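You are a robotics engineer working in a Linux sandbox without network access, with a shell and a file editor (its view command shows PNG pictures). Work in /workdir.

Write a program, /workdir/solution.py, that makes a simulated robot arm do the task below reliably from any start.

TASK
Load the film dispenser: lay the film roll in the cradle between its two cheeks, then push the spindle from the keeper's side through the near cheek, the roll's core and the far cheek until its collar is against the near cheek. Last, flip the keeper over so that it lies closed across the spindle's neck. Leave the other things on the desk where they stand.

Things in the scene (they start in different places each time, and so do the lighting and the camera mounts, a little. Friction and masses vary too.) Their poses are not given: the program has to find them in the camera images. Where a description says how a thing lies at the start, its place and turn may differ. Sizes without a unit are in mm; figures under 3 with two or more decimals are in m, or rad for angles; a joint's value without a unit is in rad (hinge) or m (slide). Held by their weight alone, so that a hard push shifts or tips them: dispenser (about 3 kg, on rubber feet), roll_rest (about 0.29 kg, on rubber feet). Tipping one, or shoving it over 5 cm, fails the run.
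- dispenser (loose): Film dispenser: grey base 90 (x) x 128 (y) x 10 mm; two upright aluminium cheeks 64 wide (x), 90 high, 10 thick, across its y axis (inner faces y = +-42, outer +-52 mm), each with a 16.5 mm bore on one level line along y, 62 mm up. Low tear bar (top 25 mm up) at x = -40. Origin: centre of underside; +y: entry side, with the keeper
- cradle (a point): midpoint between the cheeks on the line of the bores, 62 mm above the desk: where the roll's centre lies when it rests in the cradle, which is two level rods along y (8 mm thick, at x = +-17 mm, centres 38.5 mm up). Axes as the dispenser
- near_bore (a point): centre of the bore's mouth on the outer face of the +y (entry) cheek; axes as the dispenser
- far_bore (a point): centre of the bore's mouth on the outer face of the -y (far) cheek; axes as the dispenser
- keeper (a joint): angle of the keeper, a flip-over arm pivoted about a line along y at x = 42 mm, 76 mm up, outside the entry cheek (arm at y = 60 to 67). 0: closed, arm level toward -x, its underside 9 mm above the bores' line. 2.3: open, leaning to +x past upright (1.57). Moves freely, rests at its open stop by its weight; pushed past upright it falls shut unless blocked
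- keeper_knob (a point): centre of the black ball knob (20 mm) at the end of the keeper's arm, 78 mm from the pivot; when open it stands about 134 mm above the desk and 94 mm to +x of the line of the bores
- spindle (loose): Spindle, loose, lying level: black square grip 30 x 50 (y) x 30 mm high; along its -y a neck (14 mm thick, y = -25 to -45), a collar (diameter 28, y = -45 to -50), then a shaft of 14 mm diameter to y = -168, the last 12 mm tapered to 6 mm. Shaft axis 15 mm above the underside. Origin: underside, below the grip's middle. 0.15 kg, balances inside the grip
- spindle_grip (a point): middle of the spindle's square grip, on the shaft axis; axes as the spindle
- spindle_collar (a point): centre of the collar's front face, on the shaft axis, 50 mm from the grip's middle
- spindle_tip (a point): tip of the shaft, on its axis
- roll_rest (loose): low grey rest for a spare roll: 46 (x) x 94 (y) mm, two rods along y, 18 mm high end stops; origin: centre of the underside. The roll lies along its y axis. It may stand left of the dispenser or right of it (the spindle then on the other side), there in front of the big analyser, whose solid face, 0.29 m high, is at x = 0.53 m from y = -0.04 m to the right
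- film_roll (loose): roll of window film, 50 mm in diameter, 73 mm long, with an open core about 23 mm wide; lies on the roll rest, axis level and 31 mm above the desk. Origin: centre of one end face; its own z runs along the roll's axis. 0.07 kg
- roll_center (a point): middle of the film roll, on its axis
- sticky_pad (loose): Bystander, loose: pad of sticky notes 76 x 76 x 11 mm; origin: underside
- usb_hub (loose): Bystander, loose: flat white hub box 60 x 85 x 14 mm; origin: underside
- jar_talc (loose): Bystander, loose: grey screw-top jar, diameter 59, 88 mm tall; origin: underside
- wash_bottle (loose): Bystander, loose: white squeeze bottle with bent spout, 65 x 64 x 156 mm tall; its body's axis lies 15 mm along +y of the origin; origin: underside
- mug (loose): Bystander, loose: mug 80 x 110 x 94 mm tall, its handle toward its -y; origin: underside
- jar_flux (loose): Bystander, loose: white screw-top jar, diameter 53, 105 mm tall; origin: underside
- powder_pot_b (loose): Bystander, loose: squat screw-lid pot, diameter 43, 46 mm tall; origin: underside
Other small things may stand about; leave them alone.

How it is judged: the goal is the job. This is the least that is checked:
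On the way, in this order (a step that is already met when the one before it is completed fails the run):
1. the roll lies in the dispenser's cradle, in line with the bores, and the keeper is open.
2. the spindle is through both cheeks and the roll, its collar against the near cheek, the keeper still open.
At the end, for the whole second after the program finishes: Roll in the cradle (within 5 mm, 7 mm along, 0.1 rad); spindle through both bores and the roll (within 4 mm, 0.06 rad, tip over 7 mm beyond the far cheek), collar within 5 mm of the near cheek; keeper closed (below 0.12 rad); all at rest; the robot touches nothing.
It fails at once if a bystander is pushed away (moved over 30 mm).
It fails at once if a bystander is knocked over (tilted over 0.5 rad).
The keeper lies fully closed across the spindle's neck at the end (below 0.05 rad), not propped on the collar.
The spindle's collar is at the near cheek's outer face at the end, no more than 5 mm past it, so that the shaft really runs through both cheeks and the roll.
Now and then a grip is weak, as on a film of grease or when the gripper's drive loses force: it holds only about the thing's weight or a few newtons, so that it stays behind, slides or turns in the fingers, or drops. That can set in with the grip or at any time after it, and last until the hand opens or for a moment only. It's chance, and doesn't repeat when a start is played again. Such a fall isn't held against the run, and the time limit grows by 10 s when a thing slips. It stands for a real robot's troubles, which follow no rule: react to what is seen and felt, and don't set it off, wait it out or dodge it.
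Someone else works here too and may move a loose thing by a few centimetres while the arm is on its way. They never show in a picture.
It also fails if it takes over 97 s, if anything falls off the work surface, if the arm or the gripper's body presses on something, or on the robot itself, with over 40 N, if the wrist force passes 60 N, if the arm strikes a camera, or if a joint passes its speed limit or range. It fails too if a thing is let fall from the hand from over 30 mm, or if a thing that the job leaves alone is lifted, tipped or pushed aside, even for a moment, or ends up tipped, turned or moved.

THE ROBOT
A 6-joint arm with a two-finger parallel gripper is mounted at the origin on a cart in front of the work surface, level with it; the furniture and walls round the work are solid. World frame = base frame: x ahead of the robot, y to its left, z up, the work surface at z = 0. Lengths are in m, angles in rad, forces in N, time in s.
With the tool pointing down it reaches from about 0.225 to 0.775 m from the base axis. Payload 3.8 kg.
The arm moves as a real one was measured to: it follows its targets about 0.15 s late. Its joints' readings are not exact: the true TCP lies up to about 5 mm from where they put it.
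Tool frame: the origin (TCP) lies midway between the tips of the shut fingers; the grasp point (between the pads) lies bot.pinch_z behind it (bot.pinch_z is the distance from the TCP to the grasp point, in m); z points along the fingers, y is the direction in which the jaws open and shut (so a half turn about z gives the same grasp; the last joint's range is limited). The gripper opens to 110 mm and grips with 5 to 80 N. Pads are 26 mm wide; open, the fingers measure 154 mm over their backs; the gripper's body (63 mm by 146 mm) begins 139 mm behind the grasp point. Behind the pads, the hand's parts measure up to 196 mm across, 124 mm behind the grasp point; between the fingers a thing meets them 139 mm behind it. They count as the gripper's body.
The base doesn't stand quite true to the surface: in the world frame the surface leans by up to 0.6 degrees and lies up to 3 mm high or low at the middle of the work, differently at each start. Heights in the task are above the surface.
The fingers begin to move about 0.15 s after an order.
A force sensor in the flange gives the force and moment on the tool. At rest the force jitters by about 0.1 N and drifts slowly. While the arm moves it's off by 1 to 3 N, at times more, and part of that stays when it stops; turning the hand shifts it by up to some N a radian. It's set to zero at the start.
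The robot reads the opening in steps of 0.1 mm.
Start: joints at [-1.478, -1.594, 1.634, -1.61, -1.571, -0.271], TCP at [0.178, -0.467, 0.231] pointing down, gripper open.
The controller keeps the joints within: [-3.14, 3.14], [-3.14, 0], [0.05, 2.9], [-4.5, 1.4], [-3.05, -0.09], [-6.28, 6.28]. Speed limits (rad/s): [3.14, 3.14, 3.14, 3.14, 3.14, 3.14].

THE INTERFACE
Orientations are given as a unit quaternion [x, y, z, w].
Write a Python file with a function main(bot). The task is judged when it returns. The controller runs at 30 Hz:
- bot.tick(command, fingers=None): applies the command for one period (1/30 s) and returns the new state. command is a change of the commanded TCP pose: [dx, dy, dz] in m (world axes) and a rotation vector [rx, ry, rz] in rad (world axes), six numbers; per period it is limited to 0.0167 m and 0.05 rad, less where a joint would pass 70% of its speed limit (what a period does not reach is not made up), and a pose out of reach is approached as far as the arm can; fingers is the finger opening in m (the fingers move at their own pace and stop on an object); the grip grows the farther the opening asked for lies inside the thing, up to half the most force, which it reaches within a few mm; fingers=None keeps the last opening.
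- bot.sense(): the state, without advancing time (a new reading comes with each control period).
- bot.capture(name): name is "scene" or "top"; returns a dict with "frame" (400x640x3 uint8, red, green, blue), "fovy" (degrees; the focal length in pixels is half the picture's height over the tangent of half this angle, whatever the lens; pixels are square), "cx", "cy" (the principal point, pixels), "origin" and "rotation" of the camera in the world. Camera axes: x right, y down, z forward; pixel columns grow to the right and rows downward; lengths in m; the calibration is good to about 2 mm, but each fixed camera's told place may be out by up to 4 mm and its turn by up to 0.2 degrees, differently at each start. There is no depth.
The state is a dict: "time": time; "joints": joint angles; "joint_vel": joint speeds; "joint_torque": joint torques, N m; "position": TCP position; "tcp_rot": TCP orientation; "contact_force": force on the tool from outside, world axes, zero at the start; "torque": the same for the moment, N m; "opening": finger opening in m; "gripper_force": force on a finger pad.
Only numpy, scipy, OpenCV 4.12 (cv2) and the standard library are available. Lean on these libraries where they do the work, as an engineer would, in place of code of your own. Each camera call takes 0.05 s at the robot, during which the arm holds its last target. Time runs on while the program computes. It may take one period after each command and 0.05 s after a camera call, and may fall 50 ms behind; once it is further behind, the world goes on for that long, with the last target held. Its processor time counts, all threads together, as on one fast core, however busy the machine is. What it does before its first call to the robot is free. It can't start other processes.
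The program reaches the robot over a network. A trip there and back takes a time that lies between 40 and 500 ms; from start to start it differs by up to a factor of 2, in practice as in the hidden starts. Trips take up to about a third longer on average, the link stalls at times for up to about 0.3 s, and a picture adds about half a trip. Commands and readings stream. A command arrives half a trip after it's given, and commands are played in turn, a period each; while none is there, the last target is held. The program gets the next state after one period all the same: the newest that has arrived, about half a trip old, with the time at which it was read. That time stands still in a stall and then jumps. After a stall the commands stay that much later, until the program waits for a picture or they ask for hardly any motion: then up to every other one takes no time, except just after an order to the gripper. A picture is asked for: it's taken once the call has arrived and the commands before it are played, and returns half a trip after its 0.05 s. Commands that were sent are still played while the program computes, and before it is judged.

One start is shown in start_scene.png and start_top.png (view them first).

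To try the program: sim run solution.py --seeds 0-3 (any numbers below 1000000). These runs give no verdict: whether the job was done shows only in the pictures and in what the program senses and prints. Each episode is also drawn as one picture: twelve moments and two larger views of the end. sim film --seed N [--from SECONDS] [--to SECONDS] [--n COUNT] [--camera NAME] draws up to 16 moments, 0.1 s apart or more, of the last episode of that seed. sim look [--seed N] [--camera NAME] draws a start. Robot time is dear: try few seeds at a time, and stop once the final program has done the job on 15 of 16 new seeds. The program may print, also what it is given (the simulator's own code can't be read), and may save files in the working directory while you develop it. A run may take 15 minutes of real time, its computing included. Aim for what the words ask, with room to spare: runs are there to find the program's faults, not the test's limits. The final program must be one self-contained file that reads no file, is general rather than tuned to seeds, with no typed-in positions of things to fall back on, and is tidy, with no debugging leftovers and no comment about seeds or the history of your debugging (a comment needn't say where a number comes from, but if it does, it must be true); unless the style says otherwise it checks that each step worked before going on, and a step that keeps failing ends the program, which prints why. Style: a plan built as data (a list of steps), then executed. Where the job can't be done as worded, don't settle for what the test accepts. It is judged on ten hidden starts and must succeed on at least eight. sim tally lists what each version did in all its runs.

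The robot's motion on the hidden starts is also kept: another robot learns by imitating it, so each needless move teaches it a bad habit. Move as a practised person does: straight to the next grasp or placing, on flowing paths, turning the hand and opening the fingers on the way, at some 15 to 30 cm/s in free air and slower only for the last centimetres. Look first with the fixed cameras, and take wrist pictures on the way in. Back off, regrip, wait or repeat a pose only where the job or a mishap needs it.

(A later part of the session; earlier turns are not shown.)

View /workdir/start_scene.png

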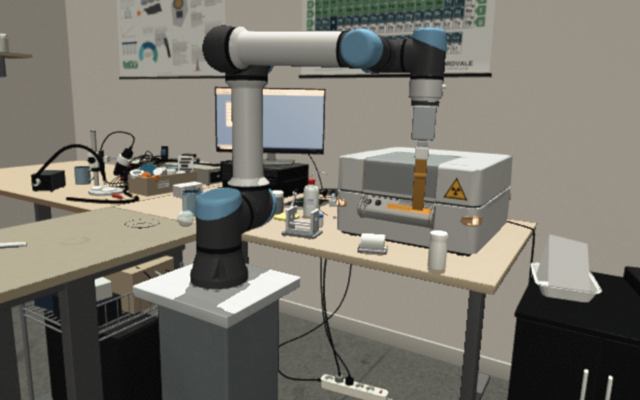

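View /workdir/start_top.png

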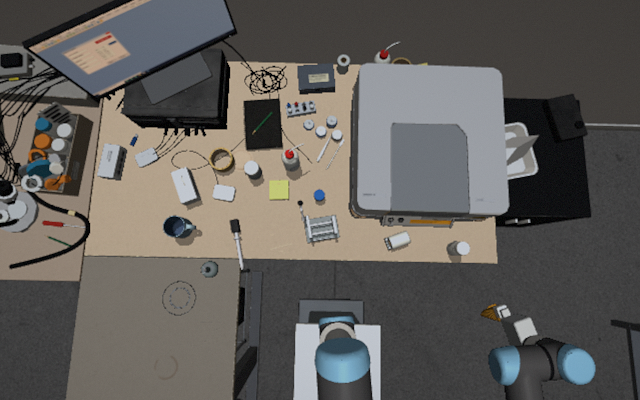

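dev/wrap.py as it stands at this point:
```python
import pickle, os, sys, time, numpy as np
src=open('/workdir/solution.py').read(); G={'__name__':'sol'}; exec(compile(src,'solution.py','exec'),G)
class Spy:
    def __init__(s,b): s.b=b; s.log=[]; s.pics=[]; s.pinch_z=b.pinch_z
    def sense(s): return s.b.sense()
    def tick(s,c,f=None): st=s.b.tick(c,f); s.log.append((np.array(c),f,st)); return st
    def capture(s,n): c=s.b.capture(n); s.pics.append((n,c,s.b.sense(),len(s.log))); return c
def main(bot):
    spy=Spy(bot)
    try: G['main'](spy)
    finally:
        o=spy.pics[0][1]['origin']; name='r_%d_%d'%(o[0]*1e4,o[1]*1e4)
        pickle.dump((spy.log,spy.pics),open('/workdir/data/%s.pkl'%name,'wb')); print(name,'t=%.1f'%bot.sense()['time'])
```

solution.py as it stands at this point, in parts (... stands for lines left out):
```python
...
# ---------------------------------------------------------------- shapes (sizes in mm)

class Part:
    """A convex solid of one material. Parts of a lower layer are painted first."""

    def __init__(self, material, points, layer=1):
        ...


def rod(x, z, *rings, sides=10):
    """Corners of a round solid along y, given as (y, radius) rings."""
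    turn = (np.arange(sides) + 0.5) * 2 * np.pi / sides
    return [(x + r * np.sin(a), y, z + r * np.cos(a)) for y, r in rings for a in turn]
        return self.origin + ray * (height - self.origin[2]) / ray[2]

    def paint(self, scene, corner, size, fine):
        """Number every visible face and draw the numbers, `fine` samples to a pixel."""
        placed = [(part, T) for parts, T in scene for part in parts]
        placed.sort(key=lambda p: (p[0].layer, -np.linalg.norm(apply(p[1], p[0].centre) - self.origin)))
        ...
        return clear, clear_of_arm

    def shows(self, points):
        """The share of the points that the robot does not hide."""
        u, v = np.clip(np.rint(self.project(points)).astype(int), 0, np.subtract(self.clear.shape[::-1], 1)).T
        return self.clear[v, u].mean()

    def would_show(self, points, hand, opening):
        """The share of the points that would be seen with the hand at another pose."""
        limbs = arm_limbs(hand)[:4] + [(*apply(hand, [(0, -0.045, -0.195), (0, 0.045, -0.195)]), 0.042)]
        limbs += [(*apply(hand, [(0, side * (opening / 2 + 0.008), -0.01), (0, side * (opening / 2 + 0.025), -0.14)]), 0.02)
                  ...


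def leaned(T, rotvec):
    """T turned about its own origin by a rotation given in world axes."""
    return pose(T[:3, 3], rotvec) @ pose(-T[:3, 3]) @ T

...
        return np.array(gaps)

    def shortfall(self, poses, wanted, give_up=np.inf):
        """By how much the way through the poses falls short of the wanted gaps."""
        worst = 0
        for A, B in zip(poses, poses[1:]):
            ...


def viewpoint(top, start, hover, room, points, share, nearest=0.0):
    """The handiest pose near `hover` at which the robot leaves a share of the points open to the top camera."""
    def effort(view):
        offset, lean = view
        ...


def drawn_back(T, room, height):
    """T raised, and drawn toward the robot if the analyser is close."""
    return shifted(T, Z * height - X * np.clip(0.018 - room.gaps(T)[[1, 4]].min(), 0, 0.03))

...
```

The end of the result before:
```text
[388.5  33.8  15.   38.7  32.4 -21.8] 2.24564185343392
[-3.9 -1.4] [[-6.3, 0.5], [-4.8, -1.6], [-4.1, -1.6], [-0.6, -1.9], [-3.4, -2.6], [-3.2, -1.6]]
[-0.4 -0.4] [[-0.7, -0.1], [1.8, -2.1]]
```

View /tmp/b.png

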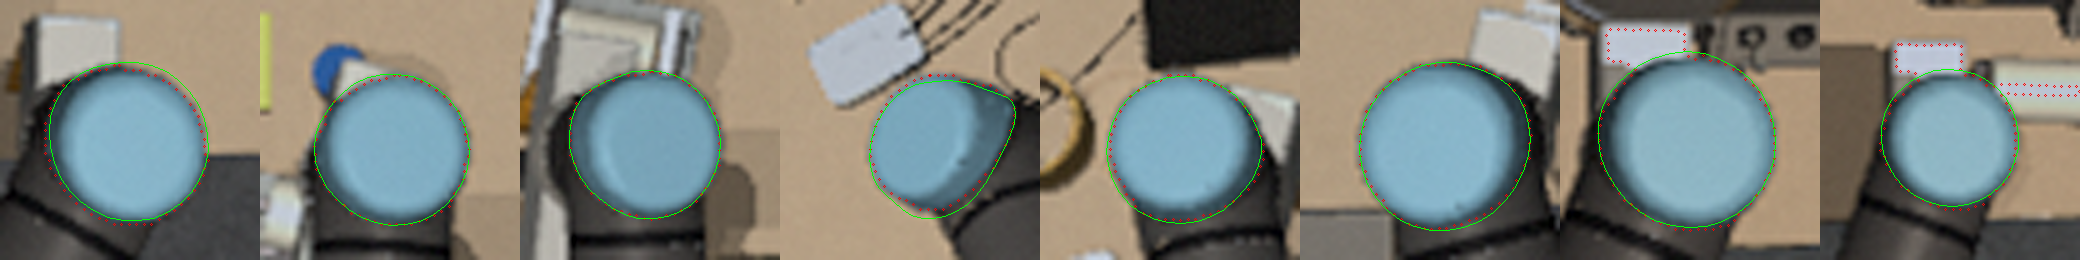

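```bash
cd /workdir; cat > solution.py <<'E'
"""Load the film dispenser: roll into the cradle, spindle through it, keeper shut.

Things are found by matching drawings of them to the top camera's pictures. The camera and the arm
disagree by some millimetres, so each picture also measures the arm (its blue wrist cap, and at the
bore the spindle itself). Wrist force guides the spindle in. The job is the list PLAN at the end.
"""
import itertools
from collections import Counter, namedtuple

import cv2
import numpy as np
from scipy.optimize import least_squares
from scipy.spatial import ConvexHull
from scipy.spatial.distance import cdist
from scipy.spatial.transform import Rotation, Slerp

cv2.setNumThreads(1)
MM = 1e-3
X, Y, Z = np.eye(3)


# ---------------------------------------------------------------- poses (4 x 4 matrices)

def pose(position=(0, 0, 0), rotvec=(0, 0, 0)):
    T = np.eye(4)
    T[:3, :3] = cv2.Rodrigues(np.array(rotvec, float))[0]
    T[:3, 3] = position
    return T


def flat(x, y, z, yaw):
    return pose((x, y, z), Z * yaw)


def apply(T, points):
    return np.asarray(points) @ T[:3, :3].T + T[:3, 3]


def shifted(T, offset):
    return pose(offset) @ T


def leaned(T, rotvec):
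    """T turned about its own origin by a rotation given in world axes."""
    return pose(T[:3, 3], rotvec) @ pose(-T[:3, 3]) @ T


def yaw_of(T):
    return np.arctan2(-T[0, 1], T[1, 1])


def turn_between(A, B):
    return Rotation.from_matrix(B[:3, :3] @ A[:3, :3].T).as_rotvec()


def distance(A, B):
    return np.linalg.norm(B[:3, 3] - A[:3, 3])


def partway(A, B, share, turn=0.0):
    """The pose a share of the way from A to B, turning by `turn` about the vertical on the way."""
    rest = turn_between(A, pose(rotvec=-Z * turn) @ B)
    return shifted(leaned(leaned(A, rest * share), Z * turn * share), (B[:3, 3] - A[:3, 3]) * share)


# ---------------------------------------------------------------- shapes (drawn in mm)

class Part:
    """A convex solid of one material. Parts of a lower layer are painted first."""

    def __init__(self, material, points, layer=1):
        self.material, self.layer = material, layer
        self.points = np.array(points, float) * MM
        self.centre = self.points.mean(0)
        planes = ConvexHull(self.points).equations
        self.planes = planes[np.unique(planes.round(5) + 0.0, axis=0, return_index=True)[1]]
        self.faces = []
        for plane in self.planes:
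            on = np.flatnonzero(abs(self.points @ plane[:3] + plane[3]) < 1e-6)
            spokes = self.points[on] - self.points[on].mean(0)
            angles = np.arctan2(spokes @ np.cross(plane[:3], spokes[0]), spokes @ spokes[0])
            self.faces.append(on[np.argsort(angles)])


def box(xs, ys, zs):
    return list(itertools.product(xs, ys, zs))


def rod(x, z, *rings, sides=10):
    """Corners of a round solid along y, given as (y, radius) rings."""
    angles = (np.arange(sides) + 0.5) * 2 * np.pi / sides
    return [(x + r * np.sin(a), y, z + r * np.cos(a)) for y, r in rings for a in angles]


DISPENSER = [
    Part("base", box((-45, 45), (-64, 64), (0, 10)), 0),
    Part("bar", box((-41.5, -38.5), (-42, 42), (10, 25))),
    Part("cheek", box((-32, 32), (-52, -42), (10, 90))),
    Part("cheek", box((-32, 32), (42, 52), (10, 90))),
    Part("cheek", box((32, 52), (42, 52), (62, 90))),
    Part("hub", rod(42, 76, (52, 8), (60, 8), sides=8)),
    Part("rod", rod(-17, 38.5, (-42, 4), (42, 4), sides=6)),
    Part("rod", rod(17, 38.5, (-42, 4), (42, 4), sides=6))]
KEEPER = [
    Part("arm", box((-70, 6), (-3.5, 3.5), (-5, 5))),
    Part("black", rod(-78, 0, (-10, 3), (-5, 9), (5, 9), (10, 3), sides=8))]
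ROLL = [                                                # origin: the roll's middle
    Part("film", rod(0, 0, (-36, 25.2), (36, 25.2), sides=20)),
    Part("core", rod(0, 0, (-36.5, 14), (-35.8, 14))),
    Part("core", rod(0, 0, (36.5, 14), (35.8, 14)))]
REST = [                                                # origin: the middle of the roll on it
    Part("base", box((-23, 23), (-47, 47), (-31, -25)), -2),
    Part("rod", rod(-16, -23, (-42, 3), (42, 3), sides=6), -1),
    Part("rod", rod(16, -23, (-42, 3), (42, 3), sides=6), -1),
    Part("bar", box((-23, 23), (-47, -42), (-25, -13)), 0),
    Part("bar", box((-23, 23), (42, 47), (-25, -13)), 0)]
SPINDLE = [                                             # origin: the grip's middle
    Part("black", box((-15, 15), (-25, 25), (-15, 15))),
    Part("steel", rod(0, 0, (-25, 7.2), (-45, 7.2))),
    Part("steel", rod(0, 0, (-45, 14.3), (-50, 14.3))),
    Part("steel", rod(0, 0, (-50, 7.2), (-100, 7.2))),
    Part("steel", rod(0, 0, (-100, 7.2), (-156, 7.2), (-168, 3)))]
FINGER = [Part("hand", [(x, y, z) for x in (-13, 13)
                        for y, z in ((0, 0), (2, 0), (21, -38), (36, -78), (40, -118), (0, -120))])]
MOUNT = [Part("hand", box((-14.5, 14.5), (12, 43), (-143, -118)))]
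BODY = [Part("hand", box((-31.5, 31.5), (-73, 73), (-233, -158)))]
WRIST_CAP = np.array([(r * np.cos(a), r * np.sin(a), z + slant * np.cos(a))     # x outward, z up the hand from the TCP
                      for r, z, slant in ((33.8, 388.5, 0), (38.7, 373.5, 0), (38.7, 356, -21.8))
                      for a in np.arange(32) * np.pi / 16]) * MM

CRADLE = pose(Z * 0.062)
MOUTH = pose((0, 0.052, 0.062))
KEEPER_OPEN = 2.3
SPINDLE_REACH = 0.168                                   # from the grip's middle to the tip
HOME = 0.118                                            # the tip's depth in the bores with the collar at the cheek
SPINDLE_AXIS = np.outer(np.linspace(0.015, -0.16, 12), Y)
ROLL_AXIS = np.outer(np.linspace(-0.02, 0.02, 3), Y)
DOWN = pose(rotvec=np.array([1, 1, 0]) * np.pi / 2 ** 0.5)     # fingers down, jaws along x
HALF_TURN = pose(rotvec=Z * np.pi)
DESK = np.array([(0.39, -0.5), (0.69, 0.62)])           # the part of the desk that is searched
ANALYSER = np.array([0.53, -0.04, 0.29])                # its front, left, top corner


def keeper_pose(dispenser, angle):
    return dispenser @ pose((0.042, 0.0635, 0.076), Y * angle)


def in_bore(dispenser, depth, sag=0.0):
    """The spindle's pose with its tip at a depth in the bores and its grip sunk by an angle."""
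    return dispenser @ MOUTH @ pose(rotvec=-X * sag) @ pose(Y * (SPINDLE_REACH - depth))


# A scene is a list of (parts, pose).

def empty_scene(T, keeper=KEEPER_OPEN):
    return [(DISPENSER, T), (KEEPER, keeper_pose(T, keeper))]


def loaded_scene(T, keeper=KEEPER_OPEN):
    return empty_scene(T, keeper) + [(ROLL, T @ CRADLE)]


def finished_scene(T, keeper=0.0):
    return loaded_scene(T, keeper) + [(SPINDLE[:3], in_bore(T, HOME))]


def hand_scene(T, opening):
    jaws = [T @ side @ pose(Y * opening / 2) for side in (np.eye(4), HALF_TURN)]
    return [(parts, jaw) for parts in (FINGER, MOUNT) for jaw in jaws] + [(BODY, T)]


def corners(scene):
    return np.vstack([apply(T, part.points) for parts, T in scene for part in parts])


def edge_points(parts):
    pairs = np.array([part.points[[a, b]] for part in parts for face in part.faces
                      for a, b in zip(face, np.roll(face, 1))])
    return np.unique(np.linspace(pairs[:, 0], pairs[:, 1], 7).reshape(-1, 3).round(4), axis=0)


JAW_EDGES, BODY_EDGES = edge_points(FINGER + MOUNT), edge_points(BODY)


class Posture:
    """Where the arm's joints lie for a TCP pose; `limbs` are (end, end, radius) capsules from the wrist down."""

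    def __init__(self, T):
        tool, shoulder = T[:3, 2], 0.1625 * Z
        wrist = T[:3, 3] - 0.345 * tool
        heading = np.arctan2(wrist[1], wrist[0]) - np.arcsin(min(0.133 / np.hypot(*wrist[:2]), 1))
        left = np.array([-np.sin(heading), np.cos(heading), 0])
        outward = np.cross(tool, left)
        outward /= np.linalg.norm(outward)
        knuckle = wrist - 0.1 * outward
        span = knuckle - 0.133 * left - shoulder
        self.stretch = np.linalg.norm(span)
        along = (self.stretch ** 2 + 0.425 ** 2 - 0.392 ** 2) / (2 * self.stretch)
        across = np.sqrt(max(0.425 ** 2 - along ** 2, 0))
        elbow = shoulder + (along * span + across * np.cross(span, left)) / self.stretch
        self.cap = T[:3, 3] + WRIST_CAP @ np.array([outward, np.cross(outward, tool), -tool])
        self.limbs = [(wrist + 0.085 * tool, wrist - 0.02 * tool, 0.043),
                      (wrist, knuckle - 0.025 * outward, 0.043),
                      (knuckle - 0.02 * left, knuckle - 0.16 * left, 0.043),
                      (shoulder + span, elbow, 0.043),
                      (elbow - 0.02 * left, elbow + 0.17 * left, 0.066),
                      (elbow + 0.138 * left, shoulder + 0.138 * left, 0.062),
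                      (shoulder, shoulder + 0.17 * left, 0.068),
                      (0.02 * Z, 0.17 * Z, 0.066)]


# ---------------------------------------------------------------- pictures

# Brightness and two colour differences; colour weighs more, as shadows hardly change it.
CHANNELS = np.array([[1 / 3, 1 / 3, 1 / 3], [1.0, 0, -1.0], [-0.5, 1.0, -0.5]], np.float32).T
# How grey, how bright and how dark each material looks beside the desk.
LOOKS = {None: (0, 0, 0), "base": (.9, 0, .1), "bar": (.9, 0, 0), "cheek": (1, .8, 0), "rod": (.8, .4, 0),
         "arm": (.7, 0, 0), "hub": (.7, 0, .6), "black": (.4, 0, .7), "film": (.6, .8, 0), "core": (0, 0, .2),
         "steel": (1, .3, 0)}


class Picture:
    """A camera picture, with a mask `clear` of what the robot leaves to be seen."""

    def __init__(self, shot, hand, opening):
        self.frame = shot["frame"].astype(np.float32)
        self.origin = np.array(shot["origin"], float)
        self.rotation = Rotation.from_quat(shot["rotation"]).as_matrix()
        self.focal = len(self.frame) / 2 / np.tan(np.radians(shot["fovy"]) / 2)
        self.centre = np.array([shot["cx"], shot["cy"]])
        self.clear = np.ones(self.frame.shape[:2], np.uint8)
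        for *ends, radius in Posture(hand).limbs:
            depth = ((np.array(ends) - self.origin) @ self.rotation[:, 2]).min()
            cv2.line(self.clear, *self.pixels(ends).tolist(), 0, int(2 * radius * self.focal / depth) + 2)
        for piece in hand_scene(hand, opening):
            outline = cv2.convexHull(self.pixels(corners([piece])))
            cv2.fillConvexPoly(self.clear, outline, 0)
            cv2.polylines(self.clear, [outline], True, 0, 3)

    def project(self, points):
        q = (np.asarray(points) - self.origin) @ self.rotation
        return q[..., :2] / q[..., 2:] * self.focal + self.centre

    def pixels(self, points):
        return np.rint(self.project(points)).astype(np.int32)

    def point_at(self, pixel, height):
        ray = self.rotation @ np.append((pixel - self.centre) / self.focal, 1)
        return self.origin + ray * (height - self.origin[2]) / ray[2]

    def shows(self, points):
        """The share of the points that the robot does not hide."""
        u, v = np.clip(self.pixels(points), 0, np.subtract(self.clear.shape[::-1], 1)).T
        return self.clear[v, u].mean()

    def would_show(self, points, hand, opening):
        """The share of the points that would be seen with the hand at another pose."""
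        limbs = Posture(hand).limbs[:4] + [(*apply(hand, [(0, -0.045, -0.195), (0, 0.045, -0.195)]), 0.042)]
        finger = np.array([(0, opening / 2 + 0.008, -0.01), (0, opening / 2 + 0.025, -0.14)])
        limbs += [(*apply(hand, finger * (1, side, 1)), 0.02) for side in (-1, 1)]
        a, b, radii = map(np.array, zip(*limbs))
        balls, rays = np.linspace(a, b, 9) - self.origin, points - self.origin
        along = balls @ (rays / np.linalg.norm(rays, axis=1)[:, None]).T
        return ((balls ** 2).sum(2)[..., None] - along ** 2 > (radii[:, None] + 0.005) ** 2).all((0, 1)).mean()

    def paint(self, scene, corner, size, fine):
        """Number every visible face and draw the numbers, `fine` samples to a pixel."""
        placed = [(part, T) for parts, T in scene for part in parts]
        placed.sort(key=lambda p: (p[0].layer, -np.linalg.norm(apply(p[1], p[0].centre) - self.origin)))
        labels = np.zeros((size[1] * fine, size[0] * fine), np.uint8)
        materials, normals = [None], [np.zeros(3)]
        for part, T in placed:
            eye = (self.origin - T[:3, 3]) @ T[:3, :3]
            uv = (self.project(apply(T, part.points)) - corner + 0.5) * fine - 0.5
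            uv = np.rint(uv * 16).astype(np.int32)
            for i in np.flatnonzero(part.planes[:, :3] @ eye + part.planes[:, 3] > 0):
                cv2.fillConvexPoly(labels, uv[part.faces[i]], len(materials), shift=4)
                materials.append(part.material)
                normals.append(T[:3, :3] @ part.planes[i, :3])
        return labels, materials, np.array(normals)

    def looks(self, width):
        """Maps of how grey, bright and dark the pixels are, without anything wider than `width` pixels."""
        (u0, v0), (u1, v1) = np.sort(self.pixels(np.c_[DESK, (0, 0)]), axis=0)
        patch = np.s_[v0:v1, u0:u1]
        ratio = (self.frame + 2) / np.median(self.frame[patch][self.clear[patch] > 0][::5] + 2, axis=0)
        level = ratio @ CHANNELS[:, 0]
        maps = np.dstack([np.log(ratio[..., 2] / ratio[..., 0]) * 4, (level - 1.03) * 3, (0.65 - level) * 4])
        maps = np.clip(maps, 0, 1) * self.clear[..., None]
        return cv2.morphologyEx(maps, cv2.MORPH_TOPHAT, np.ones((width, width), np.uint8))

    def arm_offset(self, hand):
        """How far the blue wrist cap is seen from where the arm's readings put it, or None."""
        cap, half, zoom = Posture(hand).cap, 28, 4
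        middle = cap[:32].mean(0)
        patch = cv2.getRectSubPix(self.frame, (2 * half + 1,) * 2, self.project(middle).tolist())
        hue = patch / (patch.sum(2, keepdims=True) + 10)
        own = np.median(hue[half - 4:half + 5, half - 4:half + 5], axis=(0, 1))
        contrast = own[2] - own[0]
        if contrast < 0.04:
            return None
        unlike = cv2.resize(np.linalg.norm(hue - own, axis=2), None, fx=zoom, fy=zoom, interpolation=cv2.INTER_CUBIC)
        blob = cv2.morphologyEx((unlike < 0.055).astype(np.uint8), cv2.MORPH_OPEN,
                                cv2.getStructuringElement(cv2.MORPH_ELLIPSE, (21, 21)))
        outlines = [c for c in cv2.findContours(blob, cv2.RETR_EXTERNAL, cv2.CHAIN_APPROX_NONE)[0]
                    if cv2.pointPolygonTest(c, (half * zoom, half * zoom), False) > 0]
        if not outlines:
            return None
        self.outline = outline = (outlines[0][::5, 0] + 0.5) / zoom - 0.5 - half + self.project(middle)
        sides = ConvexHull(self.project(cap)).equations
        found = least_squares(lambda shift: ((outline - shift) @ sides[:, :2].T + sides[:, 2]).max(1),
                              np.zeros(2), loss="soft_l1", f_scale=0.3)
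        if np.median(abs(found.fun)) > 1:
            return None
        return self.point_at(self.project(middle) + found.x, middle[2]) - middle


def slopes(image):
    return np.stack([image[:-1, 1:] - image[:-1, :-1], image[1:, :-1] - image[:-1, :-1]])


class Window:
    """The piece of a picture round a scene (or its first `focus` items), compared with drawings by their edges."""
    FINE, BLUR, MARGIN = 6, 0.55, 5

    def __init__(self, picture, scene, focus=None):
        self.picture = picture
        uv = picture.pixels(corners(scene[:focus]))
        limit = np.array(picture.clear.shape[::-1])
        self.corner = np.clip(uv.min(0) - self.MARGIN, 0, limit - 8)
        end = np.clip(uv.max(0) + self.MARGIN + 1, self.corner + 8, limit)
        self.size = end - self.corner
        area = np.s_[self.corner[1]:end[1], self.corner[0]:end[0]]
        self.clear = np.tile(picture.clear[area][:-1, :-1].ravel(), 2).astype(np.float32)
        image = picture.frame[area] @ CHANNELS
        self.edges = slopes(image * (100 / np.percentile(image[..., 0], 70))).reshape(-1, 3)
        self.materials = sorted({part.material for parts, _ in scene for part in parts})
        rows, columns = np.indices(self.size[::-1] * self.FINE) // self.FINE
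        self.cell = rows * self.size[0] + columns

    def draw(self, scene, colours=None):
        """Edges of the drawing: one channel for each shading term of each material, or in given colours."""
        labels, materials, normals = self.picture.paint(scene, self.corner, self.size, self.FINE)
        terms = np.zeros((256, len(self.materials), 4), np.float32)
        for i, material in enumerate(materials[1:], 1):
            terms[i, self.materials.index(material)] = 1, *normals[i]
        terms = terms.reshape(256, -1)
        if colours is None:
            count, drawn = len(materials), labels > 0
            cover = np.bincount(self.cell[drawn] * count + labels[drawn], minlength=self.size.prod() * count)
            image = cover.reshape(*self.size[::-1], count).astype(np.float32) @ terms[:count] / self.FINE ** 2
        else:
            image = cv2.LUT(cv2.merge([labels] * 3), (terms @ colours)[None])
            image = cv2.resize(image, self.size.tolist(), interpolation=cv2.INTER_AREA)
        return slopes(cv2.GaussianBlur(image, (5, 5), self.BLUR)).reshape(len(self.edges), -1)

    def match(self, scene):
        """Choose the colours that suit the picture best; gives the share of its edges that they explain."""
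        basis = self.draw(scene)
        ridge = np.diag(np.tile([0.01, 0.1, 0.1, 0.1], len(self.materials)))
        self.weight = self.clear
        for _ in range(3):
            weighted = basis.T * self.weight
            self.colours = np.linalg.solve(weighted @ basis + ridge, weighted @ self.edges).astype(np.float32)
            self.error = self.edges - basis @ self.colours
            self.weight = self.clear / (1 + (self.error ** 2).sum(1) / 10 ** 2)
        near = np.minimum(abs(basis[:, ::4]).sum(1) * 10, 1) * self.clear
        before, after = (near @ np.linalg.norm(edges, axis=1) for edges in (self.edges, self.error))
        return (before - after) / (before + 100)


def fit(picture, scene_at, steps, start=0.0, focus=None):
    """Gauss-Newton fit of scene_at(values) to a picture; a value's step should move the drawing by about 1 mm."""
    steps = np.array(steps, float)
    x = start / steps
    window = Window(picture, scene_at(x * steps), focus)
    for _ in range(10):
        score = window.match(scene_at(x * steps))
        J = np.array([window.draw(scene_at((x + e) * steps), window.colours)
                      - window.draw(scene_at((x - e) * steps), window.colours) for e in np.eye(len(x))]) / 2
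        weighted = (J * window.weight[:, None]).reshape(len(x), -1)
        move = np.linalg.solve(weighted @ J.reshape(len(x), -1).T + 2 * np.eye(len(x)), weighted @ window.error.ravel())
        x += np.clip(1.4 * move, -3, 3)
        if abs(move).max() < 0.08:
            break
    return x * steps, score


def refine(picture, scene_at, T, focus=None):
    """Fit the place and turn on the desk of scene_at(T); gives (pose, score)."""
    def moved(d):
        return shifted(leaned(T, Z * d[2]), (d[0], d[1], 0))

    d, score = fit(picture, lambda d: scene_at(moved(d)), (MM, MM, 0.015), focus=focus)
    return moved(d), score


def search(picture, maps, scene_at, centre, reach, yaws, shrink=1, count=1):
    """Template search for scene_at(pose) within `reach` (x, y) of `centre`; gives the best (likeness, pose) pairs."""
    middle = picture.project(centre)
    bounds = picture.project(centre + np.array(box((-reach[0], reach[0]), (-reach[1], reach[1]), (0,)))) - middle
    low = np.floor(bounds.min(0) / shrink).astype(int) * shrink
    high = np.ceil(bounds.max(0) / shrink).astype(int) * shrink
    scores = []
    for yaw in yaws:
        scene = scene_at(flat(*centre, yaw))
        uv = picture.pixels(corners(scene))
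        corner = uv.min(0) - 3
        cells = (uv.max(0) + 4 - corner) // shrink + 1
        labels, materials, normals = picture.paint(scene, corner, cells * shrink, 4)
        looks = np.array([LOOKS[material] for material in materials], np.float32)
        looks[:, 1] *= np.clip(normals[:, 2] * 3 - 2, 0, 1)
        template = cv2.resize(looks[labels], cells.tolist(), interpolation=cv2.INTER_AREA)
        size = cells * shrink + high - low
        area = cv2.warpAffine(maps, np.c_[np.eye(2), -(corner + low)], size.tolist(), flags=cv2.INTER_NEAREST)
        area = cv2.resize(area, (size // shrink).tolist(), interpolation=cv2.INTER_AREA)
        area, template = (cv2.GaussianBlur(image, (3, 3), 0.6) for image in (area, template))
        scores.append(cv2.matchTemplate(area, template, cv2.TM_CCOEFF_NORMED))
    best, turn, found = np.max(scores, 0), np.argmax(scores, 0), []
    for _ in range(count):
        v, u = np.unravel_index(best.argmax(), best.shape)
        place = picture.point_at(middle + low + np.array([u, v]) * shrink, centre[2])
        found.append((best[v, u], flat(*place, yaws[turn[v, u]])))
        cv2.circle(best, (int(u), int(v)), 8 // shrink, -1, -1)
    return found


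# How to look for a thing: its drawing, its height, its range and step of turns, its greatest width in pixels,
# and the least likeness and score that count as finding it.
Kind = namedtuple("Kind", "scene_at height turns step width likeness score")
EMPTY_DISPENSER = Kind(empty_scene, 0.0, 0.75, 0.15, 31, 0.65, 0.24)
LOADED_DISPENSER = EMPTY_DISPENSER._replace(scene_at=loaded_scene)
FINISHED_DISPENSER = EMPTY_DISPENSER._replace(scene_at=finished_scene)
RESTING_ROLL = Kind(lambda T: [(ROLL, T), (REST, T)], 0.031, np.pi / 2, np.pi / 12, 19, 0.8, 0.3)
LOOSE_ROLL = RESTING_ROLL._replace(scene_at=lambda T: [(ROLL, T)], height=0.026)
LYING_SPINDLE = Kind(lambda T: [(SPINDLE, T)], 0.015, np.pi, np.pi / 24, 13, 0.62, 0.3)


def locate(picture, kinds, near=None):
    """The pose of a thing that is one of the kinds, anywhere on the desk or near a pose; None if not seen."""
    maps, found = picture.looks(kinds[0].width), []
    for kind in kinds:
        if near is None:
            centre, reach, yaws = DESK.mean(0), np.ptp(DESK, axis=0) / 2, np.arange(-kind.turns, kind.turns, kind.step)
        else:
            centre, reach, yaws = near[:2, 3], (0.06, 0.06), yaw_of(near) + kind.step * np.arange(-4, 5)
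        centre, count = np.append(centre, kind.height), 3 if near is None else 1
        for rough, T in search(picture, maps, kind.scene_at, centre, reach, yaws, 2, count):
            finer = yaw_of(T) + kind.step / 3 * np.arange(-2, 3)
            (likeness, T), = search(picture, maps, kind.scene_at, T[:3, 3], (0.012, 0.012), finer)
            found.append((rough + likeness, likeness, T, kind))
    _, likeness, T, kind = max(found, key=lambda f: f[0])
    T, score = max((refine(picture, kind.scene_at, T @ pose(Y * y)) for y in (-0.002, 0.002)), key=lambda f: f[1])
    print("  #locate", T[:3, 3].round(4), round(yaw_of(T), 3), round(likeness, 2), round(score, 2), round(picture.shows(corners(kind.scene_at(T))), 2))
    return T if likeness > kind.likeness and score > kind.score else None


# ---------------------------------------------------------------- keeping clear

CRUISE = 0.125                  # the TCP's height on its way, above cheeks, jars and mug
OVER_DESK = 0.42                # the least x at which a load that drops still lands on the desk
BULGES = (0.3, 0.8, 1, 0.8, 0.3), (1, 1, 0.7, 0.35, 0), (0, 0.35, 0.7, 1, 1), (1, 1, 1, 1, 1)
VIEWS = [(np.array([back, aside, 0]), np.array([lean, tip, 0]))
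         for back in (0, -0.03, -0.06) for aside in (0, -0.03, -0.06, -0.1, -0.14, 0.05, 0.1)
         for lean in (0, 0.15, 0.3, 0.42, -0.2, -0.35) for tip in (0, -0.2)]


def from_analyser(points):
    outside = (points - ANALYSER) * (-1, 1, 1)
    return np.linalg.norm(np.maximum(outside, 0), axis=-1) + np.minimum(outside.max(-1), 0)


class Room:
    """Gaps that the hand, a load (points in the hand's frame, with a radius) and the wrist leave to things."""

    def __init__(self, dispenser, opening, load=np.zeros((1, 3)), radius=0.0):
        self.to_dispenser = np.linalg.inv(dispenser)
        self.keeper = apply(keeper_pose(dispenser, KEEPER_OPEN), np.outer((-0.078, -0.05, -0.025), X))
        jaw = JAW_EDGES + Y * opening / 2
        self.opening, self.hand = opening, np.vstack([jaw, jaw * (1, -1, 1), BODY_EDGES])
        self.load, self.radius = load, radius

    def gaps_of(self, points):
        """To the analyser, the dispenser's frame and its keeper."""
        outside = abs(apply(self.to_dispenser, points) - (0.004, 0.002, 0)) - (0.048, 0.064, 0.09)
        return np.array([from_analyser(points).min(), outside.max(1).min(), cdist(points, self.keeper).min() - 0.014])

    def hand_gaps(self, T):
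        return self.gaps_of(apply(T, self.hand))

    def load_gaps(self, T):
        return self.gaps_of(apply(T, self.load)) - self.radius

    def gaps(self, T):
        posture = Posture(T)
        wrist = np.vstack([np.linspace(a, b, 6) for a, b, _ in posture.limbs[:3]])
        return np.r_[self.hand_gaps(T), self.load_gaps(T), from_analyser(wrist).min() - 0.053, 0.8 - posture.stretch]

    def wanted(self, *ends):
        """The gaps to keep on a way: ample ones, or those at its ends where they are smaller."""
        return np.minimum(0.018, np.min([self.gaps(T) for T in ends], axis=0)) - 2 * MM

    def shortfall(self, poses, wanted, give_up=np.inf):
        """By how much the way through the poses falls short of the wanted gaps."""
        worst = 0
        for A, B in zip(poses, poses[1:]):
            for T in (B, partway(A, B, 0.5)):
                worst = max(worst, (wanted - self.gaps(T)).max())
                if worst >= give_up:
                    return worst
        return worst

    def lifted(self, T, height):
        """T raised, and drawn toward the robot if the analyser is close."""
        gap = min(self.hand_gaps(T)[0], self.load_gaps(T)[0])
        return shifted(T, Z * height - X * np.clip(0.018 - gap, 0, 0.03))

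    def grasp(self, thing, along, depth):
        """A hand pose in the thing's frame, as upright as its surroundings allow; None if there is no room."""
        options = itertools.product(np.arange(-7, 8) * 0.05, np.arange(-10, 11) * 0.05)
        for pitch, bank in sorted(options, key=lambda o: abs(o[0]) + 2 * abs(o[1])):
            grasp = pose(Y * along, Y * bank) @ pose(rotvec=X * pitch) @ pose(-Z * depth) @ DOWN
            if self.hand_gaps(thing @ grasp).min() > 2 * MM:
                print("  #grasp", round(pitch, 2), round(bank, 2))
                return grasp
        return None

    def route(self, start, goal, last_joint):
        """Poses of the most direct clear way to the goal, above the things on the desk."""
        a, b = start[:2, 1], goal[:2, 1]
        short = np.arctan2(a[0] * b[1] - a[1] * b[0], a @ b)
        turns = [turn for turn in (short, short - np.copysign(2 * np.pi, short)) if abs(last_joint - turn) < 5.9]
        ramp = min(0.3, 0.03 / max(np.linalg.norm(goal[:2, 3] - start[:2, 3]), MM))
        shares = np.linspace(ramp, 1 - ramp, 5)
        ways = []
        for rise, back, bulge in itertools.product((0, 0.045), (0, 0.025, 0.05, 0.09, 0.14), BULGES):
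            points = start[:3, 3] + np.outer(shares, goal[:3, 3] - start[:3, 3])
            points[:, 2] = np.maximum(points[:, 2], CRUISE + rise)
            points[:, 0] = np.maximum(points[:, 0] - back * np.array(bulge), np.minimum(points[:, 0], OVER_DESK))
            length = np.linalg.norm(np.diff(np.vstack([start[:3, 3], points, goal[:3, 3]]), axis=0), axis=1).sum()
            if back or bulge is BULGES[0]:
                ways += [(length + (0.1 + 0.03 * late) * abs(turn), points, turn, timing)
                         for turn in turns for late, timing in enumerate((shares, (0, 0.1, 0.4, 0.7, 1)))]
        wanted, least, best = self.wanted(start, goal), np.inf, None
        for _, points, turn, timing in sorted(ways, key=lambda way: way[0]):
            poses = [partway(start, goal, share, turn) for share in timing]
            for T, point in zip(poses, points):
                T[:3, 3] = point
            shortfall = self.shortfall([start, *poses, goal], wanted, least)
            if shortfall < least:
                least, best = shortfall, poses + [goal]
            if least == 0:
                break
        if least: print("  #route short", round(least, 4))
        return best

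    def viewpoint(self, top, start, hover, points, share, nearest=0.0):
        """The handiest pose near `hover` at which the robot leaves a share of the points open to the top camera."""
        def effort(view):
            offset, lean = view
            return 2 * np.linalg.norm(offset) + distance(start, shifted(hover, offset)) + 0.25 * np.linalg.norm(lean)

        wanted, most, best = self.wanted(hover), -1, hover
        for offset, lean in sorted(VIEWS, key=effort):
            T = shifted(leaned(hover, lean), offset)
            T[2, 3] = max(T[2, 3], min(T[2, 3] + 0.9 * np.linalg.norm(offset), CRUISE))
            seen = top.would_show(points, T, self.opening) if T[0, 3] >= min(nearest, hover[0, 3]) else -1
            if seen > most and self.shortfall([hover, T], wanted) == 0:
                most, best = seen, T
                if seen >= share:
                    break
        return best


# ---------------------------------------------------------------- the arm

RATE = 30
FAST, TURN_RATE = 0.28, 1.3     # m/s and rad/s in free air


class Setback(Exception):
    """A step did not work; the plan is taken up again at `resume`, or else at the same step."""

    def __init__(self, why, resume=None):
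        super().__init__(why)
        self.resume = resume


class Slipped(Exception):
    """The fingers have closed on less than the thing they should hold."""


def flowing(start, legs, blend):
    """Poses, one a period, along (pose, speed) legs, with start, corners and stop rounded off over `blend` seconds."""
    poses, times = [start], [0]
    for T, speed in legs:
        turn = np.linalg.norm(turn_between(poses[-1], T))
        times.append(times[-1] + max(distance(poses[-1], T) / speed, turn / TURN_RATE, 1e-3))
        poses.append(T)
    poses = np.array(poses)
    window = np.hanning(int(blend * RATE) + 3)[1:-1]
    t = np.clip(np.arange(1 - len(window), np.ceil(times[-1] * RATE) + len(window)) / RATE, 0, times[-1])
    quats = Slerp(times, Rotation.from_matrix(poses[:, :3, :3]))(t).as_quat()
    quats[1:] *= np.cumprod(np.sign((quats[1:] * quats[:-1]).sum(1)))[:, None]
    tracks = [np.interp(t, times, track) for track in poses[:, :3, 3].T] + list(quats.T)
    tracks = np.array([np.convolve(track, window / window.sum(), "valid") for track in tracks]).T[1:]
    path = np.tile(np.eye(4), (len(tracks), 1, 1))
    path[:, :3, 3], path[:, :3, :3] = tracks[:, :3], Rotation.from_quat(tracks[:, 3:]).as_matrix()
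    return path


class Arm:
    def __init__(self, bot):
        self.bot = bot
        self.state = bot.sense()
        self.target = self.measured()
        self.fingers = self.state["opening"]
        self.held_width = 0.0

    def measured(self):
        return pose(self.state["position"], Rotation.from_quat(self.state["tcp_rot"]).as_rotvec())

    def tick(self, T=None):
        T = self.target if T is None else T
        self.state = self.bot.tick(np.r_[T[:3, 3] - self.target[:3, 3], turn_between(self.target, T)], self.fingers)
        self.target = T
        if self.state["opening"] < self.held_width - 0.007:
            self.held_width = 0.0
            raise Slipped

    def wait(self, seconds):
        for _ in range(round(seconds * RATE)):
            self.tick()

    def move(self, legs, fingers=None, delay=0.0, blend=0.4):
        """Follow the legs; the fingers go to their new opening `delay` seconds after the start."""
        for i, T in enumerate(flowing(self.target, legs, blend)):
            if fingers is not None and i >= delay * RATE:
                self.fingers = fingers
            self.tick(T)

    def settle(self):
        """Wait until the readings show the arm at rest on its target."""
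        for _ in range(2 * RATE):
            if distance(self.measured(), self.target) < 0.3 * MM:
                return
            self.tick()

    def rest_force(self):
        self.settle()
        forces = []
        for _ in range(6):
            self.tick()
            forces.append(self.state["contact_force"])
        return np.mean(forces, axis=0)

    def grip(self, width):
        """Close firmly on a thing; from now on every period checks that it is still there."""
        self.fingers, self.held_width = width - 0.012, width
        self.wait(0.4)

    def release(self, opening):
        self.fingers, self.held_width = opening, 0.0
        self.wait(0.25)


# ---------------------------------------------------------------- the job

# How a thing is taken: where along its axis, how far the fingertips pass the axis, its width, the opening
# on the way in, and the points that a last look has to show.
Take = namedtuple("Take", "name kinds along depth width opening marks")
TAKE_ROLL = Take("roll", (RESTING_ROLL, LOOSE_ROLL), 0.0, 0.010, 0.050, 0.068, corners([(ROLL[:1], np.eye(4))]))
TAKE_SPINDLE = Take("spindle", (LYING_SPINDLE,), -0.011, 0.005, 0.030, 0.050, SPINDLE_AXIS[:8])
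AIM_TRIALS = (0, 0), (0, 0.005), (0, -0.005)            # (sideways, up) for each try at the bore


class Job:
    """What is known of the things, in the top camera's reckoning, and the steps that act on them."""

    def __init__(self, bot):
        self.bot, self.arm = bot, Arm(bot)
        self.top = None                 # the latest picture from above
        self.offset = np.zeros(3)       # where the camera sees the arm, less where the arm says it is
        self.sightings = 0
        self.dispenser = None
        self.lying = {}                 # name -> the pose in which the thing was last seen lying
        self.grasp = None               # the hand's pose in the frame of the thing it holds
        self.picked_at = None           # the hand's pose when it closed
        self.bore = None                # the dispenser's pose in the arm's reckoning, for the held spindle
        self.depth = 0.0                # of the spindle's tip in the bores
        self.misses = 0
        self.first = []                 # legs by which the hand gets clear at the start of its next way

    # ------------------------------------------------------------ helpers

    def for_arm(self, T):
        return shifted(T, -self.offset)

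    def room(self, opening, *load):
        return Room(self.for_arm(self.dispenser), opening, *load)

    def picture(self, camera):
        return Picture(self.bot.capture(camera), shifted(self.arm.target, self.offset), self.arm.fingers)

    def look(self):
        """Take a picture from above, and measure the arm in it."""
        self.arm.wait(0.15)
        self.top = self.picture("top")
        offset = self.top.arm_offset(self.arm.target)
        if offset is not None:
            self.sightings += 1
            self.offset = self.offset + (offset - self.offset) / min(self.sightings, 2)
        print("  #look %.1f" % self.bot.sense()["time"], None if offset is None else (offset * 1e3).round(1))

    def travel(self, goal, room):
        """Get clear and go to the goal in one move, setting the fingers to the room's opening if they are empty."""
        first, self.first = self.first, []
        start = first[-1][0] if first else self.arm.target
        legs = [(T, FAST) for T in room.route(start, goal, self.arm.state["joints"][5])]
        self.arm.move(first + legs, None if self.arm.held_width else room.opening, 0.7 if first else 0)

    def nearer_way_round(self, thing, grasp):
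        """The grasp or its twin half a turn away, whichever is nearer and leaves the last joint room."""
        def effort(option):
            turn = turn_between(self.arm.target, thing @ option)
            return np.linalg.norm(turn) + 10 * (abs(self.arm.state["joints"][5] - turn[2]) > 4.4)

        return min((grasp, grasp @ HALF_TURN), key=effort)

    def unbanked(self, take):
        """The present grasp with the thing turned about its axis so that the jaws are level."""
        jaws = self.grasp[:3, 1] * np.sign(self.grasp[0, 1])
        return pose(rotvec=Y * np.arctan2(jaws[2], jaws[0])) @ self.grasp

    def stand_back(self):
        """Draw the empty hand back from the desk and look at all of it."""
        hand = self.arm.target
        spot = (0.3, np.clip(hand[1, 3], -0.3, 0.3), 0.19)
        self.travel(flat(*spot, yaw_of(hand) + np.pi / 2) @ DOWN, self.room(self.arm.fingers))
        self.look()

    def track_dispenser(self, kind):
        """Whether the latest picture shows the dispenser as that kind, where it was or wherever it has gone."""
        T, score = refine(self.top, kind.scene_at, self.dispenser)
        print("  #track", (T[:2, 3] - self.dispenser[:2, 3]).round(4), round(yaw_of(T) - yaw_of(self.dispenser), 3), round(score, 2), round(self.top.shows(corners(kind.scene_at(T))), 2))
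        if score > kind.score and distance(T, self.dispenser) < 2.5 * MM:
            return True
        T = locate(self.top, (kind,), self.dispenser)
        if T is not None:
            self.dispenser = T
        return T is not None

    def roll_is_seated(self):
        cradle = self.dispenser @ CRADLE

        def scene_at(T):
            return [(ROLL, T)] + empty_scene(self.dispenser)

        T, score = refine(self.top, scene_at, cradle, focus=1)
        without = Window(self.top, scene_at(cradle), focus=1).match(empty_scene(self.dispenser))
        error = np.linalg.inv(cradle) @ T
        print("  #seated", error[:2, 3].round(4), round(yaw_of(error), 3), round(score, 2), round(without, 2))
        return score > without + 0.05 and abs(error[0, 3]) < 0.005 and abs(yaw_of(error)) < 0.1

    def find(self, take):
        """Look for a thing all over the desk."""
        self.stand_back()
        self.lying[take.name] = locate(self.top, take.kinds)
        if self.lying[take.name] is None:
            raise Setback(f"the {take.name} is not to be seen on the desk")

    def grasp_for(self, take, room):
        thing = self.for_arm(self.lying[take.name])
        grasp = room.grasp(thing, take.along, take.depth)
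        if grasp is None:
            self.lying[take.name] = None
            raise Setback(f"the hand has no room at the {take.name}")
        return thing, self.nearer_way_round(thing, grasp)

    def approach(self, take):
        """Go to a thing and look at it again from close by, as it may have been moved."""
        if self.lying[take.name] is None:
            self.find(take)
        room = self.room(take.opening)
        thing, grasp = self.grasp_for(take, room)
        hover = shifted(thing @ grasp, Z * (take.width / 2 + take.depth + 0.035))
        self.travel(room.viewpoint(self.top, self.arm.target, hover, apply(thing, take.marks), 0.85), room)
        self.look()
        before = self.lying[take.name]
        self.lying[take.name] = locate(self.top, take.kinds, before)
        if self.lying[take.name] is None:
            raise Setback(f"the {take.name} is not where it was")

    def take(self, take):
        """Come down on a thing along the fingers and grip it."""
        room = self.room(take.opening)
        thing, self.grasp = self.grasp_for(take, room)
        self.picked_at = thing @ self.grasp
        above = self.picked_at @ pose(-Z * (take.width / 2 + take.depth + 0.018))
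        if room.shortfall([self.arm.target, above], np.minimum(room.wanted(self.arm.target, above), 0.005)) > 0:
            self.first = [(T, FAST) for T in room.route(self.arm.target, above, self.arm.state["joints"][5])]
        first, self.first = self.first, []
        self.arm.move(first + [(above, 0.18), (self.picked_at, 0.09)])
        self.arm.grip(take.width)

    def carrying(self, take, axis, radius):
        return self.room(take.width, apply(np.linalg.inv(self.grasp), axis), radius)

    def put_spindle_back(self):
        """Lay the spindle where it was taken, drawing its tip along the desk in case it hangs in the fingers."""
        room = self.carrying(TAKE_SPINDLE, SPINDLE_AXIS, 0.012)
        above = room.lifted(self.picked_at, 0.08)
        self.travel(above, room)
        self.arm.fingers, self.arm.held_width = TAKE_SPINDLE.width - 0.001, 0.0
        self.arm.move([(shifted(self.picked_at, Z * 0.02), 0.08), (shifted(self.picked_at, Z * 0.002), 0.04)])
        self.arm.release(TAKE_SPINDLE.opening)
        self.first = [(self.picked_at @ pose(-Z * 0.05), 0.15)]

    def hand_at(self, depth):
        return in_bore(self.bore, depth) @ self.grasp

    def sight_held_spindle(self):
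        """Where the top camera sees the held spindle, less where the arm puts it; None if it is not there."""
        held = shifted(self.arm.target @ np.linalg.inv(self.grasp), self.offset)

        def scene_at(d):
            return [(SPINDLE, shifted(held, (d[0], d[1], 0)))]

        window = Window(self.top, scene_at((0, 0)))
        starts = [(held[:2, :2] @ (x, y)) for x in (-0.004, 0, 0.004) for y in np.arange(-3, 4) * 0.004]
        start = max(starts, key=lambda d: window.match(scene_at(d)))
        d, score = fit(self.top, scene_at, (MM, MM), start)
        along = d @ held[:2, 1]
        print("  #held", (d @ held[:2, :2] * 1e3).round(1), round(score, 2), round(self.top.shows(apply(held, SPINDLE_AXIS[4:])), 2), round(self.arm.state["opening"], 4))
        return self.offset + (*d, 0) if score > 0.2 and abs(along) < 0.01 else None

    def sight_spindle_in_bore(self):
        """The (depth, sag) of the spindle that was let go in the bores, or None."""
        depths = np.arange(0.012, HOME + 0.004, 0.004)

        def scene_at(depth, sag=0.0):
            return [(SPINDLE[:3], in_bore(self.dispenser, depth, sag))]

        scores = [Window(self.top, scene_at(depth)).match(scene_at(depth)) for depth in depths]
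        (depth,), score = fit(self.top, lambda d: scene_at(*d), (MM,), depths[np.argmax(scores)])
        print("  #in bore", round(depth, 4), round(score, 2))
        if score < 0.25:
            return None
        if depth > 0.1:
            return depth, 0.015
        side = self.picture("scene")
        sags = np.arange(0, 0.31, 0.02)
        window = Window(side, scene_at(depth) + scene_at(depth, sags[-1]))
        scores = [window.match(scene_at(depth, sag)) for sag in sags]
        print("  #sag", np.round(scores, 2))
        return depth, sags[np.argmax(scores)]

    # ------------------------------------------------------------ steps

    def survey(self):
        self.top = self.picture("top")
        self.dispenser = locate(self.top, (EMPTY_DISPENSER,))
        if self.dispenser is None:
            raise Setback("the dispenser is not to be seen")
        self.lying = {"roll": locate(self.top, (RESTING_ROLL,)), "spindle": locate(self.top, (LYING_SPINDLE,))}

    def pick_roll(self):
        if self.lying["roll"] is None:
            self.stand_back()
            if self.track_dispenser(LOADED_DISPENSER) and self.roll_is_seated():
                raise Setback("the roll has fallen into the cradle", Job.pick_spindle)
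        self.approach(TAKE_ROLL)
        self.take(TAKE_ROLL)

    def lay_roll(self):
        room = self.carrying(TAKE_ROLL, ROLL_AXIS, 0.028)
        self.first = [(room.lifted(self.arm.target, 0.04), 0.12)]

        def seated():
            cradle = self.for_arm(self.dispenser) @ CRADLE
            return min((cradle @ way @ self.unbanked(TAKE_ROLL) for way in (np.eye(4), HALF_TURN)),
                       key=lambda T: np.linalg.norm(turn_between(self.arm.target, T)))

        for share in (0.6, 1.0):
            marks = corners(empty_scene(self.for_arm(self.dispenser)))
            view = room.viewpoint(self.top, self.arm.target, shifted(seated(), Z * 0.07), marks, share, OVER_DESK)
            self.travel(view, room)
            self.look()
            if self.track_dispenser(EMPTY_DISPENSER):
                break
        else:
            raise Setback("the dispenser is not to be seen")
        hand = seated()
        self.arm.held_width = 0.0
        # A lighter grip lets the roll give way in the fingers if it meets anything.
        self.arm.move([(shifted(hand, Z * 0.07), 0.2), (shifted(hand, Z * 0.05), 0.08), (shifted(hand, Z * 0.004), 0.07)],
                      TAKE_ROLL.width - 0.003)
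        kept = self.arm.state["gripper_force"] > 0.5
        self.arm.release(TAKE_ROLL.opening)
        self.first = [(shifted(hand, Z * 0.06), 0.18)]
        self.lying["roll"] = None
        if not kept:
            raise Slipped

    def pick_spindle(self):
        self.approach(TAKE_SPINDLE)
        if self.top.shows(corners([(ROLL, self.dispenser @ CRADLE)])) > 0.9:
            if self.track_dispenser(LOADED_DISPENSER) and not self.roll_is_seated():
                raise Setback("the roll does not lie in the cradle", Job.pick_roll)
        self.take(TAKE_SPINDLE)
        self.first = [(self.carrying(TAKE_SPINDLE, SPINDLE_AXIS, 0.012).lifted(self.picked_at, 0.04), 0.12)]
        self.grasp, self.misses = self.unbanked(TAKE_SPINDLE), 0

    def line_up(self):
        """Bring the spindle before the bore, tip raised so that the arm hides neither, and measure both."""
        room = self.carrying(TAKE_SPINDLE, SPINDLE_AXIS, 0.012)
        middle = shifted(in_bore(self.for_arm(self.dispenser), -0.025), Z * 0.05) @ pose(-Y * 0.08)
        options = sorted(itertools.product((0.3, 0.38, 0.46, 0.55), np.arange(0, 0.8, 0.15)), key=lambda o: 2 * o[0] + o[1])
        views = [middle @ pose(rotvec=Z * twist) @ pose(rotvec=-X * lean) @ pose(Y * 0.08) for lean, twist in options]

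        def merit(T):
            hand = T @ self.grasp
            seen = self.top.would_show(apply(T, SPINDLE_AXIS[5:]), hand, room.opening)
            return min(seen, 0.85) - (room.gaps(hand).min() < 0.012)

        self.travel(max(views, key=merit) @ self.grasp, room)
        self.look()
        self.picture("scene")  #dev
        seated = self.track_dispenser(LOADED_DISPENSER) and self.roll_is_seated()
        offset = self.sight_held_spindle()
        if not seated:
            self.put_spindle_back()
            raise Setback("the roll does not lie in the cradle", Job.pick_roll)
        if offset is None:
            self.put_spindle_back()
            raise Setback("the spindle has shifted in the fingers", Job.pick_spindle)
        sideways, up = AIM_TRIALS[self.misses]
        self.bore = shifted(self.dispenser, -offset) @ pose((sideways, 0, up))
        self.depth = -0.006
        self.arm.move([(self.hand_at(-0.018), 0.12), (self.hand_at(self.depth), 0.05)])

    def push_spindle(self):
        """Feed the spindle in, giving way to side forces, until it meets a stop."""
        rest, axes = self.arm.rest_force(), self.bore[:3, :3]
        force, speed, blocked = np.zeros(3), 0.0, False
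        for n in range(25 * RATE):
            force += 0.3 * ((self.arm.state["contact_force"] - rest) @ axes - force)
            side = force * (1, 0, 1)
            blocked = force[1] > 4 + 0.7 * np.linalg.norm(side)
            if blocked or self.depth > HOME + 0.012:
                break
            # Slowly where the tip enters each cheek and where the collar arrives.
            pace = np.interp(self.depth, (0.012, 0.020, 0.082, 0.090, 0.111, 0.115), (0.012, 0.045, 0.045, 0.014, 0.014, 0.005))
            speed += 0.25 * (pace * np.clip(1.5 - np.linalg.norm(side) / 4, 0.15, 1) - speed)
            self.depth += speed / RATE
            self.bore = self.bore @ pose(np.clip((side - np.clip(side, -0.9, 0.9)) * 0.0008, -0.002, 0.002) / RATE)
            self.arm.tick(self.hand_at(self.depth))
            if n == 0: b0 = self.bore
            if n % 12 == 0 and np.linalg.norm(force) > 1.2: print("  #d %.1f" % (self.depth * 1e3), force.round(1), ((np.linalg.inv(b0) @ self.bore)[:3, 3] * 1e3).round(1))
        reached = self.depth - (self.arm.measured()[:3, 3] - self.arm.target[:3, 3]) @ axes[:, 1]
        print("  #pushed %.1f" % self.arm.state["time"], blocked, round(reached, 4), round(self.depth, 4), force.round(1), ((np.linalg.inv(b0) @ self.bore)[:3, 3] * 1e3).round(1) if n else 0)
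        if blocked and reached < HOME - 0.008:
            self.arm.move([(self.hand_at(-0.025), 0.06)])
            self.depth, self.misses = 0.0, self.misses + 1
            if self.misses < len(AIM_TRIALS):
                raise Setback(f"the spindle stopped {reached / MM:.0f} mm in", Job.line_up)
            self.put_spindle_back()
            raise Setback("the spindle does not find its way in", Job.pick_spindle)
        self.arm.release(TAKE_SPINDLE.opening)
        self.first = [(shifted(self.arm.target, Z * 0.04), 0.15)]
        if not blocked:
            raise Setback("the collar was not felt to reach the cheek", Job.retake_spindle)
        self.dispenser = self.dispenser @ pose(-Y * (self.depth - reached))

    def close_keeper(self):
        """Hook the far finger behind the knob, carry it over the top and draw back while it falls."""
        opening, dispenser = 0.09, self.for_arm(self.dispenser)
        upright = self.nearer_way_round(dispenser, DOWN)

        def behind(angle, gap=0.0, aside=0.0):
            knob = apply(keeper_pose(np.eye(4), angle), -0.078 * X)
            lead = 0.006 * (KEEPER_OPEN - angle)
            return dispenser @ pose(knob + (0.01 + gap - opening / 2, aside, lead - 0.015)) @ upright

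        beside = behind(KEEPER_OPEN, 0.012, 0.036)
        if distance(self.arm.target, beside) > 0.12:
            self.travel(beside, self.room(opening))
        first, self.first = self.first, []
        sweep = [(behind(angle), 0.11) for angle in np.arange(KEEPER_OPEN - 0.2, 1.2, -0.2)]
        away = shifted(sweep[-1][0], Z * 0.035 - X * 0.17)
        self.arm.move(first + [(beside, 0.2), (behind(KEEPER_OPEN, 0.012), 0.14), (behind(KEEPER_OPEN), 0.07),
                               *sweep, (away, 0.24)], opening, blend=0.3)

    def inspect(self):
        self.look()
        if not self.track_dispenser(FINISHED_DISPENSER):
            self.stand_back()
            if not any(map(self.track_dispenser, (FINISHED_DISPENSER, LOADED_DISPENSER))):
                raise Setback("the dispenser is not to be seen")
        shut, opened = (Window(self.top, finished_scene(self.dispenser, angle)[1::-1], focus=1)
                        .match(finished_scene(self.dispenser, angle)) for angle in (0, KEEPER_OPEN))
        sighting = self.sight_spindle_in_bore()
        print("  #keeper", round(shut, 2), round(opened, 2))
        if sighting is None or sighting[0] < HOME - 0.003:
            raise Setback("the collar is not at the cheek", Job.retake_spindle)
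        if shut < opened:
            raise Setback("the keeper is still open", Job.close_keeper)

    def retake_spindle(self):
        """After a slip in the bores: see how far in the spindle is, and take it again to push on."""
        self.stand_back()
        self.track_dispenser(LOADED_DISPENSER)
        sighting = self.sight_spindle_in_bore()
        if sighting is None:
            self.lying["spindle"] = None
            raise Setback("the spindle is not in the bores", Job.pick_spindle)
        (self.depth, sag), self.bore = sighting, self.for_arm(self.dispenser)
        spindle = in_bore(self.bore, self.depth, sag)
        self.grasp = self.nearer_way_round(spindle, pose((0, -0.004, -TAKE_SPINDLE.depth)) @ DOWN)
        hand = spindle @ self.grasp
        self.travel(hand @ pose(-Z * 0.07), self.room(TAKE_SPINDLE.opening))
        self.arm.move([(hand, 0.09)])
        self.arm.grip(TAKE_SPINDLE.width)
        self.arm.move([(self.hand_at(self.depth), 0.04)])

    def after_slip(self, step):
        """The step to go back to when a thing has left the fingers."""
        self.first = []
        self.arm.wait(0.5)
        name = "roll" if step in (Job.pick_roll, Job.lay_roll) else "spindle"
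        if step in (Job.push_spindle, Job.retake_spindle):
            self.arm.release(TAKE_SPINDLE.opening)
            self.first = [(shifted(self.arm.target, Z * 0.05), 0.15)]
            return Job.retake_spindle
        self.lying[name] = None
        return Job.pick_roll if name == "roll" else Job.pick_spindle


Step = namedtuple("Step", "name action then")
PLAN = [
    Step("find the things", Job.survey, Job.pick_roll),
    Step("pick up the roll", Job.pick_roll, Job.lay_roll),
    Step("lay the roll in the cradle", Job.lay_roll, Job.pick_spindle),
    Step("pick up the spindle", Job.pick_spindle, Job.line_up),
    Step("line the spindle up with the bores", Job.line_up, Job.push_spindle),
    Step("push the spindle home", Job.push_spindle, Job.close_keeper),
    Step("close the keeper", Job.close_keeper, Job.inspect),
    Step("check the result", Job.inspect, None),
    Step("take the spindle again in the bores", Job.retake_spindle, Job.push_spindle)]
TRIES = 4


def main(bot):
    job, steps, failures = Job(bot), {step.action: step for step in PLAN}, Counter()
    action = PLAN[0].action
    while action is not None:
        step = steps[action]
        try:
            step.action(job)
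            action = step.then
            continue
        except Slipped:
            why, action = "the thing has left the fingers", job.after_slip(step.action)
        except Setback as setback:
            why, action = setback, setback.resume or step.action
        failures[step.name] += 1
        print(f"{step.name}: {why}")
        if failures[step.name] >= TRIES:
            print(f"Stopping: '{step.name}' has failed {TRIES} times.")
            return
    print("The dispenser is loaded.")
E
sim run dev/wrap.py --seeds 5-7
```

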